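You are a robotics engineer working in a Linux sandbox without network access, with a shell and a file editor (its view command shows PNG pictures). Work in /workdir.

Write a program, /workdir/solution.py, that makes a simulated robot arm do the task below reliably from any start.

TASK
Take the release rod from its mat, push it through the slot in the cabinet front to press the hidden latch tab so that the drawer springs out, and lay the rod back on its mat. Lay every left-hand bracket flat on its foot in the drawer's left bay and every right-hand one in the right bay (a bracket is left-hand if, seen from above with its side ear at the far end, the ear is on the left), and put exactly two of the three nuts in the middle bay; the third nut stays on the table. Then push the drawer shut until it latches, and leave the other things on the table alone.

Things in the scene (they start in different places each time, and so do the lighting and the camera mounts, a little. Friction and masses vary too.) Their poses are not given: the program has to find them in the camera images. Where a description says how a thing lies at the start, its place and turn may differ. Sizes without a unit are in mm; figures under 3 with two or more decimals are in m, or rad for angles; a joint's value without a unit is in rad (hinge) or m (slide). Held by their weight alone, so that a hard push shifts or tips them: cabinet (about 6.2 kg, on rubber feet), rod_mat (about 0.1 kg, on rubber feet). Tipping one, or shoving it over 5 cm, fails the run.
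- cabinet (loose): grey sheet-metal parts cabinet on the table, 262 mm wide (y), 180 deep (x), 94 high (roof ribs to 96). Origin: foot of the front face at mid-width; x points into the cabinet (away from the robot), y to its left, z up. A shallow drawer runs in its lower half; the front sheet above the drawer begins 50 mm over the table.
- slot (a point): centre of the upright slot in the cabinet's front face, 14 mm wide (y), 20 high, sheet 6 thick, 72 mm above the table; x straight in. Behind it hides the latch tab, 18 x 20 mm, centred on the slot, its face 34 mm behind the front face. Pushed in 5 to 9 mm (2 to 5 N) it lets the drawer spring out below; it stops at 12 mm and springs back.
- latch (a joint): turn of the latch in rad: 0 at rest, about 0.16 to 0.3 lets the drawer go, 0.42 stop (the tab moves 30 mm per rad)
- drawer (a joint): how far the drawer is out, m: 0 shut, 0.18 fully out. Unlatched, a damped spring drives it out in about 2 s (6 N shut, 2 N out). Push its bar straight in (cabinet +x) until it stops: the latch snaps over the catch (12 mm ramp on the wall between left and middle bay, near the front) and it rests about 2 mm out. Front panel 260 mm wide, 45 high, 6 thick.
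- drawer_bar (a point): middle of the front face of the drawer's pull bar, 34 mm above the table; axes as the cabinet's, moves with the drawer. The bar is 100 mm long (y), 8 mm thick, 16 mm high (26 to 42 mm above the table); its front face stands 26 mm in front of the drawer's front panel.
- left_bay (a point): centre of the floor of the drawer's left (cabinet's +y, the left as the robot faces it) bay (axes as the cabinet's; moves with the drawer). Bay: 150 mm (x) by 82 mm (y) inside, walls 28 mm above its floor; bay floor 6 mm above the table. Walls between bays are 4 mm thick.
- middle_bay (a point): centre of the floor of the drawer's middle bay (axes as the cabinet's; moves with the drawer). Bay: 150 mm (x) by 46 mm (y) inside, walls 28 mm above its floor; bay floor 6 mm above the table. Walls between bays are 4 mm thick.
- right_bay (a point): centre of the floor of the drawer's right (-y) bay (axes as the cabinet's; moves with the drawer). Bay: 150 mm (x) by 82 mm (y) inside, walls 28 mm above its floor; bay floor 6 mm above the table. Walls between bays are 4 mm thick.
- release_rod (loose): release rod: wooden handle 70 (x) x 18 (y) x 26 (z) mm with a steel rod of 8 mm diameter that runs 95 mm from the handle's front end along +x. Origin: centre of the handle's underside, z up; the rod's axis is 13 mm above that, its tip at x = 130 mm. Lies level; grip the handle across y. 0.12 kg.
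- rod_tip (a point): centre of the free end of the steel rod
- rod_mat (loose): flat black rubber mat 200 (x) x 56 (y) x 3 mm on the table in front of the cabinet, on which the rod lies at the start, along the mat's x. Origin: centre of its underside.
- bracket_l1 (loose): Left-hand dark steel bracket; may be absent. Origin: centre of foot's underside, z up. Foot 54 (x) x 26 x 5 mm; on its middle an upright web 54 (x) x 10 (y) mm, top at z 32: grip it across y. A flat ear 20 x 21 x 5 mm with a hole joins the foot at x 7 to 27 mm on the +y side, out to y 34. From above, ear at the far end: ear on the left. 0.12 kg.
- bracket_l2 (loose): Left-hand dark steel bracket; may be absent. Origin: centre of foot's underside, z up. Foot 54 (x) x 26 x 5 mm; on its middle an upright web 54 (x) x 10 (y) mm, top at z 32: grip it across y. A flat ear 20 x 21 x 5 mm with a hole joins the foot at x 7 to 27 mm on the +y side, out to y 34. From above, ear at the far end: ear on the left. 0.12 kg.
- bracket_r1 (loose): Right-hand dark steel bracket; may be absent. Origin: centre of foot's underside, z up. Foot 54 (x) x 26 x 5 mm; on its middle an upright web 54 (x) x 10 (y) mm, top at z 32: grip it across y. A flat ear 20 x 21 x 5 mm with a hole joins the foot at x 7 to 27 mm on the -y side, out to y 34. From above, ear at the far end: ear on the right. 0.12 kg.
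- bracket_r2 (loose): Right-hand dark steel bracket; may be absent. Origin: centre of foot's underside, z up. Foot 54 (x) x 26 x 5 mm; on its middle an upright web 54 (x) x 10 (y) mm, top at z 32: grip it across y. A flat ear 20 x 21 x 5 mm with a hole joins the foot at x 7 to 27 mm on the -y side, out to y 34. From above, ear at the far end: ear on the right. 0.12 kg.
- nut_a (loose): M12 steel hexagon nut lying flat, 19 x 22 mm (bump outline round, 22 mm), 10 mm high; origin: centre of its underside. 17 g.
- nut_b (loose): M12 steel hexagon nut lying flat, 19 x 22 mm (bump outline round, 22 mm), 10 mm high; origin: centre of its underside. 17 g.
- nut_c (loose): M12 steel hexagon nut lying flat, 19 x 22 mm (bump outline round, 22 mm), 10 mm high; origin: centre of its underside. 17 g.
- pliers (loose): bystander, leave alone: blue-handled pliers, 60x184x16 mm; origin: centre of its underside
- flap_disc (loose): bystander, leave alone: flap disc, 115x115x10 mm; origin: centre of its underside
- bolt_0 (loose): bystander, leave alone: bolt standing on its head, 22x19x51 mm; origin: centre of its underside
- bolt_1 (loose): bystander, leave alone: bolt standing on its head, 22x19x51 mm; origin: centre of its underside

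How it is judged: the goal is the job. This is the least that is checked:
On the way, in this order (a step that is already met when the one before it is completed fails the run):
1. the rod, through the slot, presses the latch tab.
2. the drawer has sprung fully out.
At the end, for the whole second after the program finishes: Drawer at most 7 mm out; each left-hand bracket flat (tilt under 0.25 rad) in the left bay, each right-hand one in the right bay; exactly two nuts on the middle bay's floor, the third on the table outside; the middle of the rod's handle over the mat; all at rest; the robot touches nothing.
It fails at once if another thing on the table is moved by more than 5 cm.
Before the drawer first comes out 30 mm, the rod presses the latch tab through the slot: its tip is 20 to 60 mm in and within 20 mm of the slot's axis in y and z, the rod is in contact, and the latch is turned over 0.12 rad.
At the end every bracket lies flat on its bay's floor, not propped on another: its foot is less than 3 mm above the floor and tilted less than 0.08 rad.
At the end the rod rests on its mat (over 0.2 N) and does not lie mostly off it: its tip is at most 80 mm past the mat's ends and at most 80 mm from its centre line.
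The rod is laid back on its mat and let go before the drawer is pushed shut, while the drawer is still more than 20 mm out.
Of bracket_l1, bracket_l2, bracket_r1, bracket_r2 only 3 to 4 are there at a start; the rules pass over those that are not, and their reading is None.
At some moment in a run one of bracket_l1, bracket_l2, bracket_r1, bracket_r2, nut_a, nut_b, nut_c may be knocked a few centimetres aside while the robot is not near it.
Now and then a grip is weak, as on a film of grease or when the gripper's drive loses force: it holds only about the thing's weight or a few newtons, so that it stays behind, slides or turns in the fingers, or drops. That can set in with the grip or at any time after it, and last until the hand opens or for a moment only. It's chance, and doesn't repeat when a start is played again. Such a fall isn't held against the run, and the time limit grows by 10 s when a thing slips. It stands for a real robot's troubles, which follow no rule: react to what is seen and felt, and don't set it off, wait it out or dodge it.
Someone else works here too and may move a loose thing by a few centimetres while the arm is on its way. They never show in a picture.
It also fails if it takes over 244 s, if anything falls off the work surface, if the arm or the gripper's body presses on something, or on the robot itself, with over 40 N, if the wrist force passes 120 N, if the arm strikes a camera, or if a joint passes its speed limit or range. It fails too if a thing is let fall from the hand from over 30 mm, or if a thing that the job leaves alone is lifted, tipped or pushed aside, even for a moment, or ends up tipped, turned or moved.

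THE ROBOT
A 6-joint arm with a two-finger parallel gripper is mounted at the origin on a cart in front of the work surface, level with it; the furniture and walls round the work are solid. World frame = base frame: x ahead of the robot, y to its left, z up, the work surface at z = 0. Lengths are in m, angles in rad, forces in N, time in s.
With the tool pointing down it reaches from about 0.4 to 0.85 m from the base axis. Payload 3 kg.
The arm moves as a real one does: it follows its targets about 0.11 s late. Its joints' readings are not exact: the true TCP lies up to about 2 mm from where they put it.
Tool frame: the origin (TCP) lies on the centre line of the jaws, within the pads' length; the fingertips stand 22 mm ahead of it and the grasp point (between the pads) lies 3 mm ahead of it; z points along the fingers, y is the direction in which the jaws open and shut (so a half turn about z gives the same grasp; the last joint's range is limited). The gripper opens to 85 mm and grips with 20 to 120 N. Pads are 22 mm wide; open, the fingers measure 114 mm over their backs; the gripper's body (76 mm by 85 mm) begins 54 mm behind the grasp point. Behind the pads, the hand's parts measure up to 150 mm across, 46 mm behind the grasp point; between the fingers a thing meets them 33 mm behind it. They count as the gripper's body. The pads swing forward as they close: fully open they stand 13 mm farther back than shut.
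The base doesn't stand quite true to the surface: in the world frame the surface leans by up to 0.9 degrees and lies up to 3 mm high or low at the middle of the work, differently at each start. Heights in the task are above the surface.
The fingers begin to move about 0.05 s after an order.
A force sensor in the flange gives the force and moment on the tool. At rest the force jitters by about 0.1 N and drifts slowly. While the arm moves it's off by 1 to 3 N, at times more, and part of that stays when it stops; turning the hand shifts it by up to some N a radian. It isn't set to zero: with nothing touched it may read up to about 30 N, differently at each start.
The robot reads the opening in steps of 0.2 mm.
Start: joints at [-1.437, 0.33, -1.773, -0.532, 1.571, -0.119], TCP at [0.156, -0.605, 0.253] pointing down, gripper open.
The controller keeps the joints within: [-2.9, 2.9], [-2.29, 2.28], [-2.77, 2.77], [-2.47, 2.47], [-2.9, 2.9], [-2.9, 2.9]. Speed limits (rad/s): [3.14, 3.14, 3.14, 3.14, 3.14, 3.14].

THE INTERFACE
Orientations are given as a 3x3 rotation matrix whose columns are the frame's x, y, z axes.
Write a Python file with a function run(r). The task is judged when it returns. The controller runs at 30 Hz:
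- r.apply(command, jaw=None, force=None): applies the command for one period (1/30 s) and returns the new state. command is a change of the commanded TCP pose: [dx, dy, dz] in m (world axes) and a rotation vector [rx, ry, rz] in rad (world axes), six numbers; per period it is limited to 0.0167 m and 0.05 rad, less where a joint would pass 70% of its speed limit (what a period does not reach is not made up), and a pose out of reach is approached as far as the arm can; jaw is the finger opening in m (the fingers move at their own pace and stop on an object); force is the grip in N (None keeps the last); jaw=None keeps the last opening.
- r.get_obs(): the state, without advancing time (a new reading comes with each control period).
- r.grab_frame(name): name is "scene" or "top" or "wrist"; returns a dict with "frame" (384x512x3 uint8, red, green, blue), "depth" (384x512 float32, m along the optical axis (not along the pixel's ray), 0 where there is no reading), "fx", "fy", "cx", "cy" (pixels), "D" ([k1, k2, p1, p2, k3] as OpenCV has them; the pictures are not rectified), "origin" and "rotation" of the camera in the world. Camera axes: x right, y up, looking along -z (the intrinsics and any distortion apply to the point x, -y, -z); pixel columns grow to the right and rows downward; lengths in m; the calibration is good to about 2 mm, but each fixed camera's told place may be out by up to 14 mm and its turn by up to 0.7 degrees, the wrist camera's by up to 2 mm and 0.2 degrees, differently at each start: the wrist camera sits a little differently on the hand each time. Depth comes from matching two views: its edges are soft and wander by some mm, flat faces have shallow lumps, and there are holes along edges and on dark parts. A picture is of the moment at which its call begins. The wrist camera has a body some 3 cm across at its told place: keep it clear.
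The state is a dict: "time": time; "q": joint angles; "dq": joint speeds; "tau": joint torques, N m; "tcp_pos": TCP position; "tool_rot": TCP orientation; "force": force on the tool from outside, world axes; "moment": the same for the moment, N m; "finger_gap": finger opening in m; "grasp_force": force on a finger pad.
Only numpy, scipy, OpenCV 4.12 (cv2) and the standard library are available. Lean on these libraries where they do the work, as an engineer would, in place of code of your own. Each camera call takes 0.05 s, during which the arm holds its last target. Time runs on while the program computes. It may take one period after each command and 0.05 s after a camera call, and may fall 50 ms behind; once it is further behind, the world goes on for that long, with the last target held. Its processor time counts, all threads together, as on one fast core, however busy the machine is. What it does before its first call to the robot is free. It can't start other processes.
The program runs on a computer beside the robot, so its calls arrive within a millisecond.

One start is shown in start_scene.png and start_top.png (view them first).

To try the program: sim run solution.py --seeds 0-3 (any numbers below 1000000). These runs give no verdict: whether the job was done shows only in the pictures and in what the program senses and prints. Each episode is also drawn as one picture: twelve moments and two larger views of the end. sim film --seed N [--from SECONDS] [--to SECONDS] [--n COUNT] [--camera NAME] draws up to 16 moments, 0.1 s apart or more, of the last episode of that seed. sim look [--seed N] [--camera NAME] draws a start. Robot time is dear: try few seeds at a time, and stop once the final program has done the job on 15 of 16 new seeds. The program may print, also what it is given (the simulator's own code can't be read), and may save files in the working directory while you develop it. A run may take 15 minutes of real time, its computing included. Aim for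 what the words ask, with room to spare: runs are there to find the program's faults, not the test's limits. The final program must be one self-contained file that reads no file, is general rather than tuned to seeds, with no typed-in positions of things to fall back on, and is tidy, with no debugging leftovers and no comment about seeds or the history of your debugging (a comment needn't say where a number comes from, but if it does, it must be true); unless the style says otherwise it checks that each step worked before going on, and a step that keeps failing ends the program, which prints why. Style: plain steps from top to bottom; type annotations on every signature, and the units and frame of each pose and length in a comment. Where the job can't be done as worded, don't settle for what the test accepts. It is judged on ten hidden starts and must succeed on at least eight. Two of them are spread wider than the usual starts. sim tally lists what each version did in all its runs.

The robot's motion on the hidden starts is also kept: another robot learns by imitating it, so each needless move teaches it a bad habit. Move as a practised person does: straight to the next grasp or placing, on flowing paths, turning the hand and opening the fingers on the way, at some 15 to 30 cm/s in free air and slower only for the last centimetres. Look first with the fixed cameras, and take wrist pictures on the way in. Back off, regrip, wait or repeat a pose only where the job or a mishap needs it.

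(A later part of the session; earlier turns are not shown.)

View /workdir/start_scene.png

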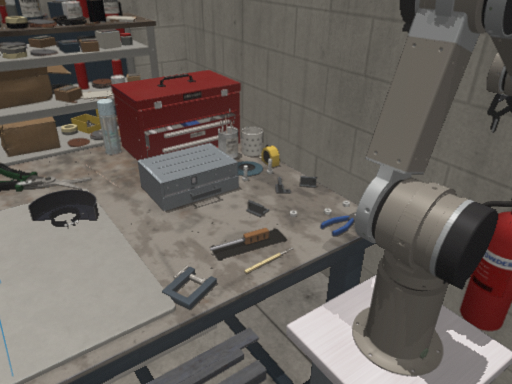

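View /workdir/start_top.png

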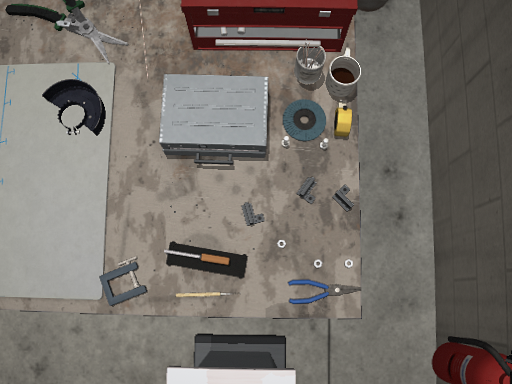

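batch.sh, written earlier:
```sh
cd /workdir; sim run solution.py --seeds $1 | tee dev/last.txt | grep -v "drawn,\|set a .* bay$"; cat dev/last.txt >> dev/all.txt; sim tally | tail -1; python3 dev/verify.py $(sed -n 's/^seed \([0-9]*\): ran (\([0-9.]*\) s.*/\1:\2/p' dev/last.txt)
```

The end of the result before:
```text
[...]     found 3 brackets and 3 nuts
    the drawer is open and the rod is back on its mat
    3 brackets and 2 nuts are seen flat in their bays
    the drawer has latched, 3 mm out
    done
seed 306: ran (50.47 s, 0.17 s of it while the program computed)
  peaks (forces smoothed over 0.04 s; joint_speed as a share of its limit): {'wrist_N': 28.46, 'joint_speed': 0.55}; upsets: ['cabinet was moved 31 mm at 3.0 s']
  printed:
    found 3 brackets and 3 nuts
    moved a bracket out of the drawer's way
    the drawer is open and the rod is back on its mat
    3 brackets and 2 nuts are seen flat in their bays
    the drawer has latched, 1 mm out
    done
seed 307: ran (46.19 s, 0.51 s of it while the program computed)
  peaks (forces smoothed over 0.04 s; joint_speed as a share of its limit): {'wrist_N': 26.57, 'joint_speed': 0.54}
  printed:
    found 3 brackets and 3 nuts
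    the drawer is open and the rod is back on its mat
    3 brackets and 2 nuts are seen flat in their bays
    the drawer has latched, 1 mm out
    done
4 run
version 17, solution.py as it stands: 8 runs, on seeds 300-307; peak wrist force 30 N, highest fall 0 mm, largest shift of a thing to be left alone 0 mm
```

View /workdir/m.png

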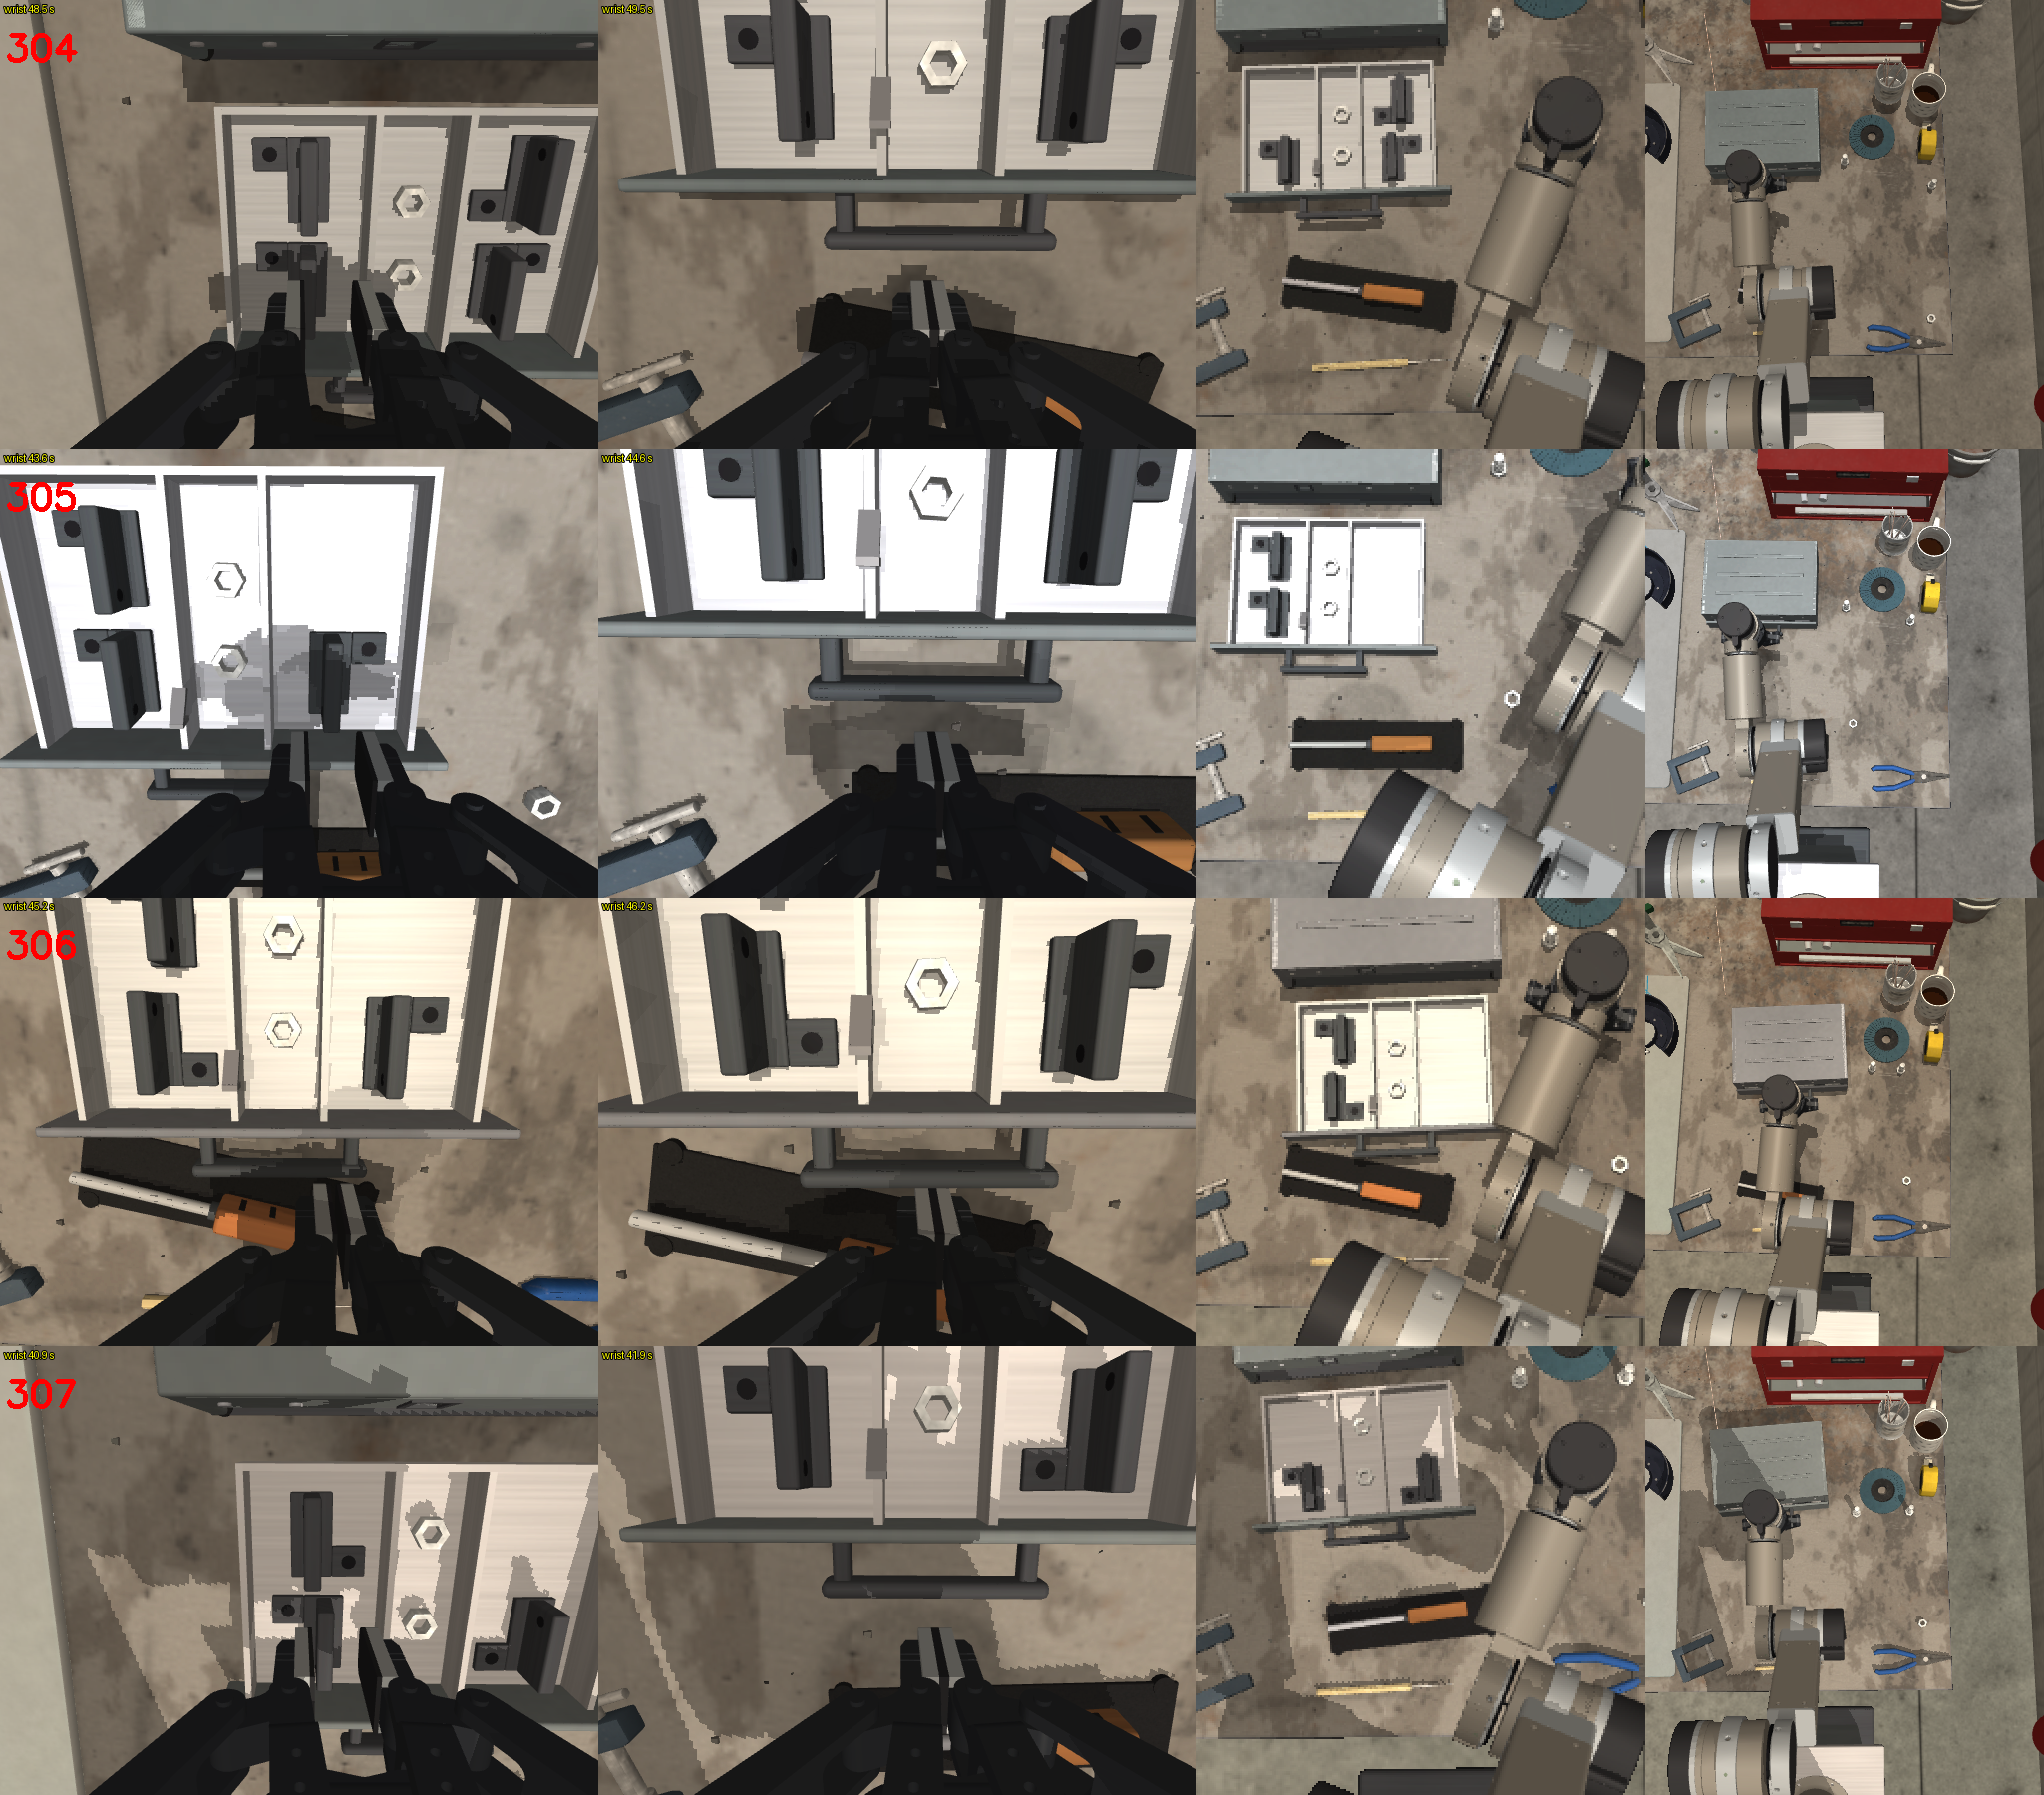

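```bash
cd /workdir && bash dev/batch.sh 308-311
```

View /workdir/m.png

```text
seed 308: ran (51.57 s, 0.67 s of it while the program computed)
  peaks (forces smoothed over 0.04 s; joint_speed as a share of its limit): {'wrist_N': 45.07, 'joint_speed': 0.54}; upsets: ['cabinet was moved 21 mm at 6.3 s', 'bracket_r1 knocked at 47.1 s']
  printed:
    found 4 brackets and 3 nuts
    the drawer is open and the rod is back on its mat
    4 brackets and 2 nuts are seen flat in their bays
    the drawer has latched, 4 mm out
    done
seed 309: ran (64.28 s, 1.39 s of it while the program computed)
  peaks (forces smoothed over 0.04 s; joint_speed as a share of its limit): {'wrist_N': 34.79, 'joint_speed': 0.54}; upsets: ['bracket_r1 knocked at 34.1 s']
  printed:
    found 3 brackets and 3 nuts
    moved a bracket out of the drawer's way
    moved a bracket out of the drawer's way
    the drawer is open and the rod is back on its mat
    stowing a bracket: the wrist camera doesn't show it
    a bracket wasn't found again; going on with the parts that are in sight
    3 brackets and 2 nuts are seen flat in their bays
    the drawer has latched, 4 mm out
    done
seed 310: ran (51.95 s, 0.38 s of it while the program computed)
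  peaks (forces smoothed over 0.04 s; joint_speed as a share of its limit): {'wrist_N': 27.36, 'joint_speed': 0.55}
  printed:
    found 4 brackets and 3 nuts
    the drawer is open and the rod is back on its mat
    4 brackets and 2 nuts are seen flat in their bays
    the drawer has latched, 3 mm out
    done
seed 311: ran (49.73 s, 0.47 s of it while the program computed)
  peaks (forces smoothed over 0.04 s; joint_speed as a share of its limit): {'wrist_N': 24.39, 'joint_speed': 0.54}; upsets: ['bracket_r2 knocked at 30.9 s']
  printed:
    found 3 brackets and 3 nuts
    moved a nut out of the drawer's way
    the drawer is open and the rod is back on its mat
    3 brackets and 2 nuts are seen flat in their bays
    the drawer has latched, 2 mm out
    done
4 run
version 17, solution.py as it stands: 12 runs, on seeds 300-311; peak wrist force 45 N, highest fall 0 mm, largest shift of a thing to be left alone 0 mm
```

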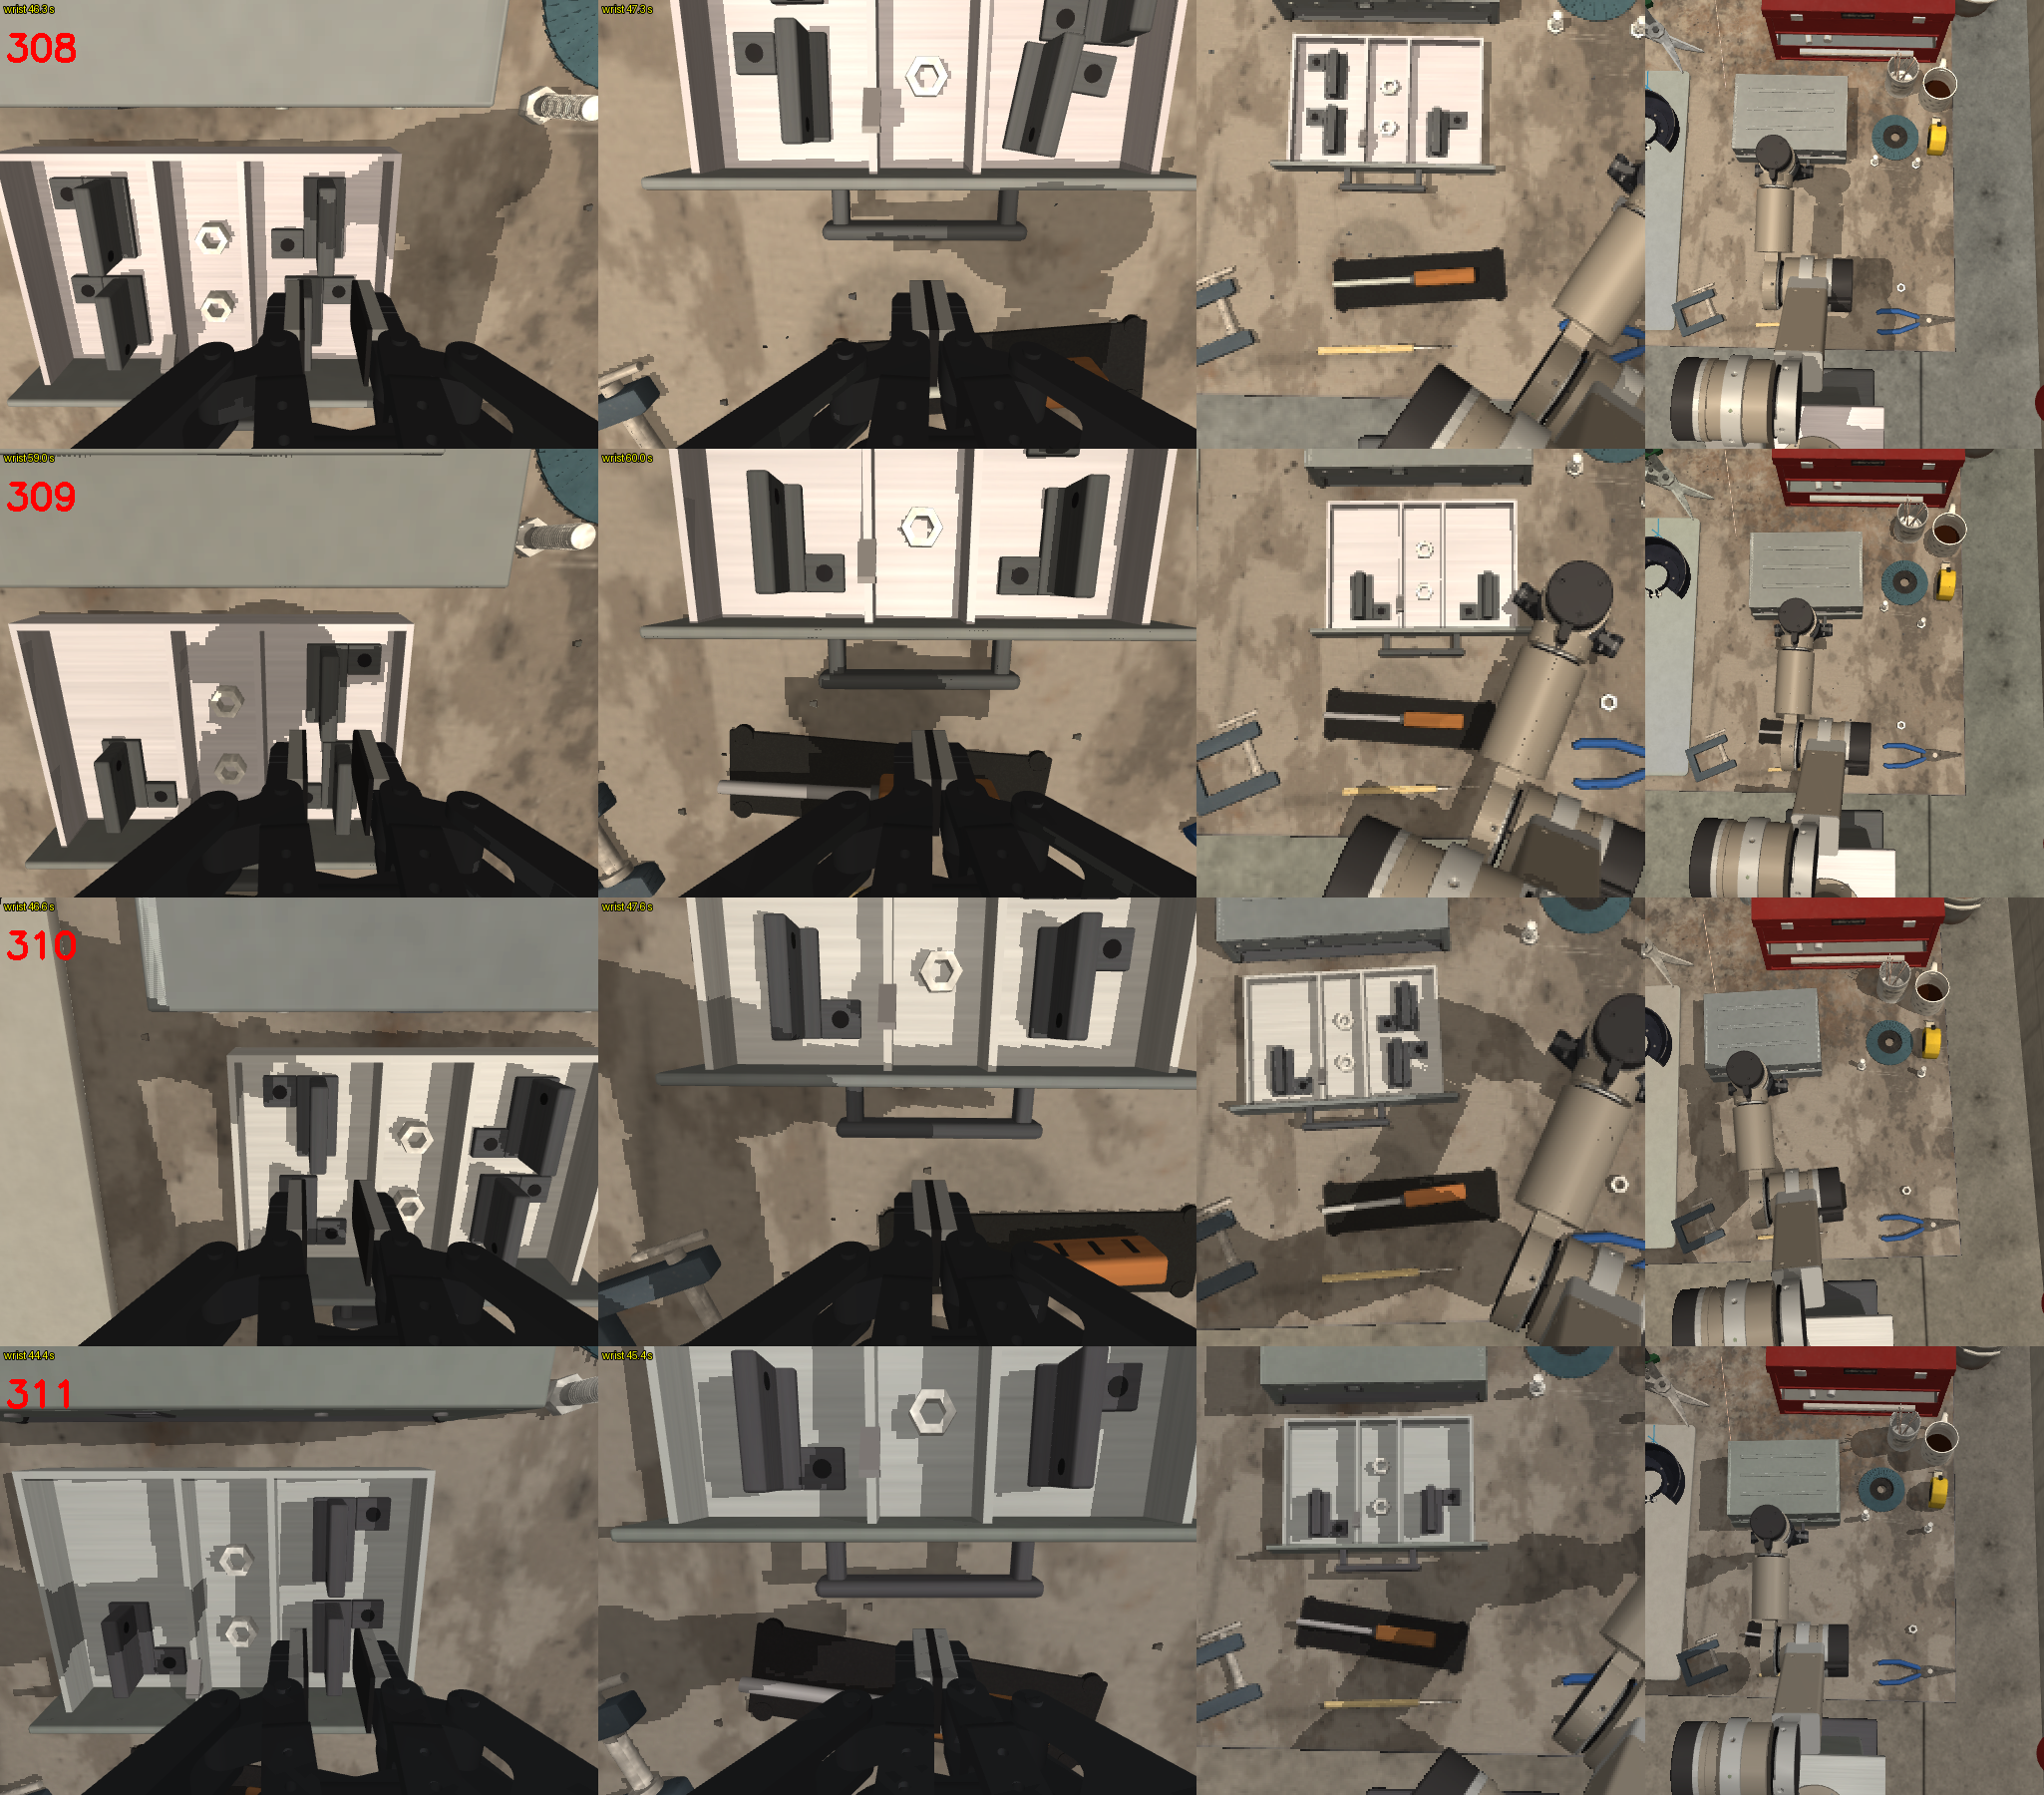

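```bash
cd /workdir && sed -n '/seed 309: ran/,/done/p' dev/last.txt | tail -14; python3 - <<'E'
import subprocess,cv2,numpy as np
def film(seed,t0,t1,n,cam):
    out=subprocess.run(f'sim film --seed {seed} --from {t0} --to {t1} --n {n} --camera {cam}',shell=True,capture_output=True,text=True).stdout
    return cv2.imread(out.split('picture:')[1].split()[0])
cv2.imwrite('m3.png',np.vstack([film(308,46.8,51.4,8,'wrist'),film(309,33,56,16,'wrist')]))
E
bash dev/batch.sh 312-315
```

View /workdir/m3.png

View /workdir/m.png

```text
    found 3 brackets and 3 nuts
    moved a bracket out of the drawer's way
    moved a bracket out of the drawer's way
    the drawer is open and the rod is back on its mat
    set a nut down in the middle bay
    set a nut down in the middle bay
    set a bracket down in the left bay
    stowing a bracket: the wrist camera doesn't show it
    a bracket wasn't found again; going on with the parts that are in sight
    set a bracket down in the right bay
    set a bracket down in the right bay
    3 brackets and 2 nuts are seen flat in their bays
    the drawer has latched, 4 mm out
    done
seed 312: ran (84.53 s, 0.97 s of it while the program computed)
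  peaks (forces smoothed over 0.04 s; joint_speed as a share of its limit): {'wrist_N': 28.83, 'joint_speed': 0.56}; upsets: ['cabinet was moved 31 mm at 4.0 s', 'bracket_r1 knocked at 21.1 s']
  printed:
    found 4 brackets and 3 nuts
    moved a bracket out of the drawer's way
    the drawer is open and the rod is back on its mat
    set a bracket down on the table
    a nut wasn't found again; going on with the parts that are in sight
    stowing a bracket: it isn't where it was
    a bracket wasn't found again; going on with the parts that are in sight
    4 brackets and 2 nuts are seen flat in their bays
    the drawer has latched, 1 mm out
    done
seed 313: ran (51.19 s, 1.11 s of it while the program computed)
  peaks (forces smoothed over 0.04 s; joint_speed as a share of its limit): {'wrist_N': 24.12, 'joint_speed': 0.55}; upsets: ['cabinet was moved 16 mm at 4.0 s']
  printed:
    found 3 brackets and 3 nuts
    moved a bracket out of the drawer's way
    the drawer is open and the rod is back on its mat
    3 brackets and 2 nuts are seen flat in their bays
    the drawer has latched, 2 mm out
    done
seed 314: ran (56.52 s, 0.67 s of it while the program computed)
  peaks (forces smoothed over 0.04 s; joint_speed as a share of its limit): {'wrist_N': 28.73, 'joint_speed': 0.56}; upsets: ['cabinet was moved 18 mm at 9.9 s', 'bracket_r2 knocked at 31.5 s']
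  printed:
    found 4 brackets and 3 nuts
    handling the rod: it slipped out of the fingers
    the drawer is open and the rod is back on its mat
    4 brackets and 2 nuts are seen flat in their bays
    the drawer has latched, 3 mm out
    done
seed 315: ran (44.02 s, 0.48 s of it while the program computed)
  peaks (forces smoothed over 0.04 s; joint_speed as a share of its limit): {'wrist_N': 27.42, 'joint_speed': 0.54}
  printed:
    found 3 brackets and 3 nuts
    the drawer is open and the rod is back on its mat
    3 brackets and 2 nuts are seen flat in their bays
    the drawer has latched, 1 mm out
    done
4 run
version 17, solution.py as it stands: 16 runs, on seeds 300-315; peak wrist force 45 N, highest fall 1 mm, largest shift of a thing to be left alone 14 mm
```

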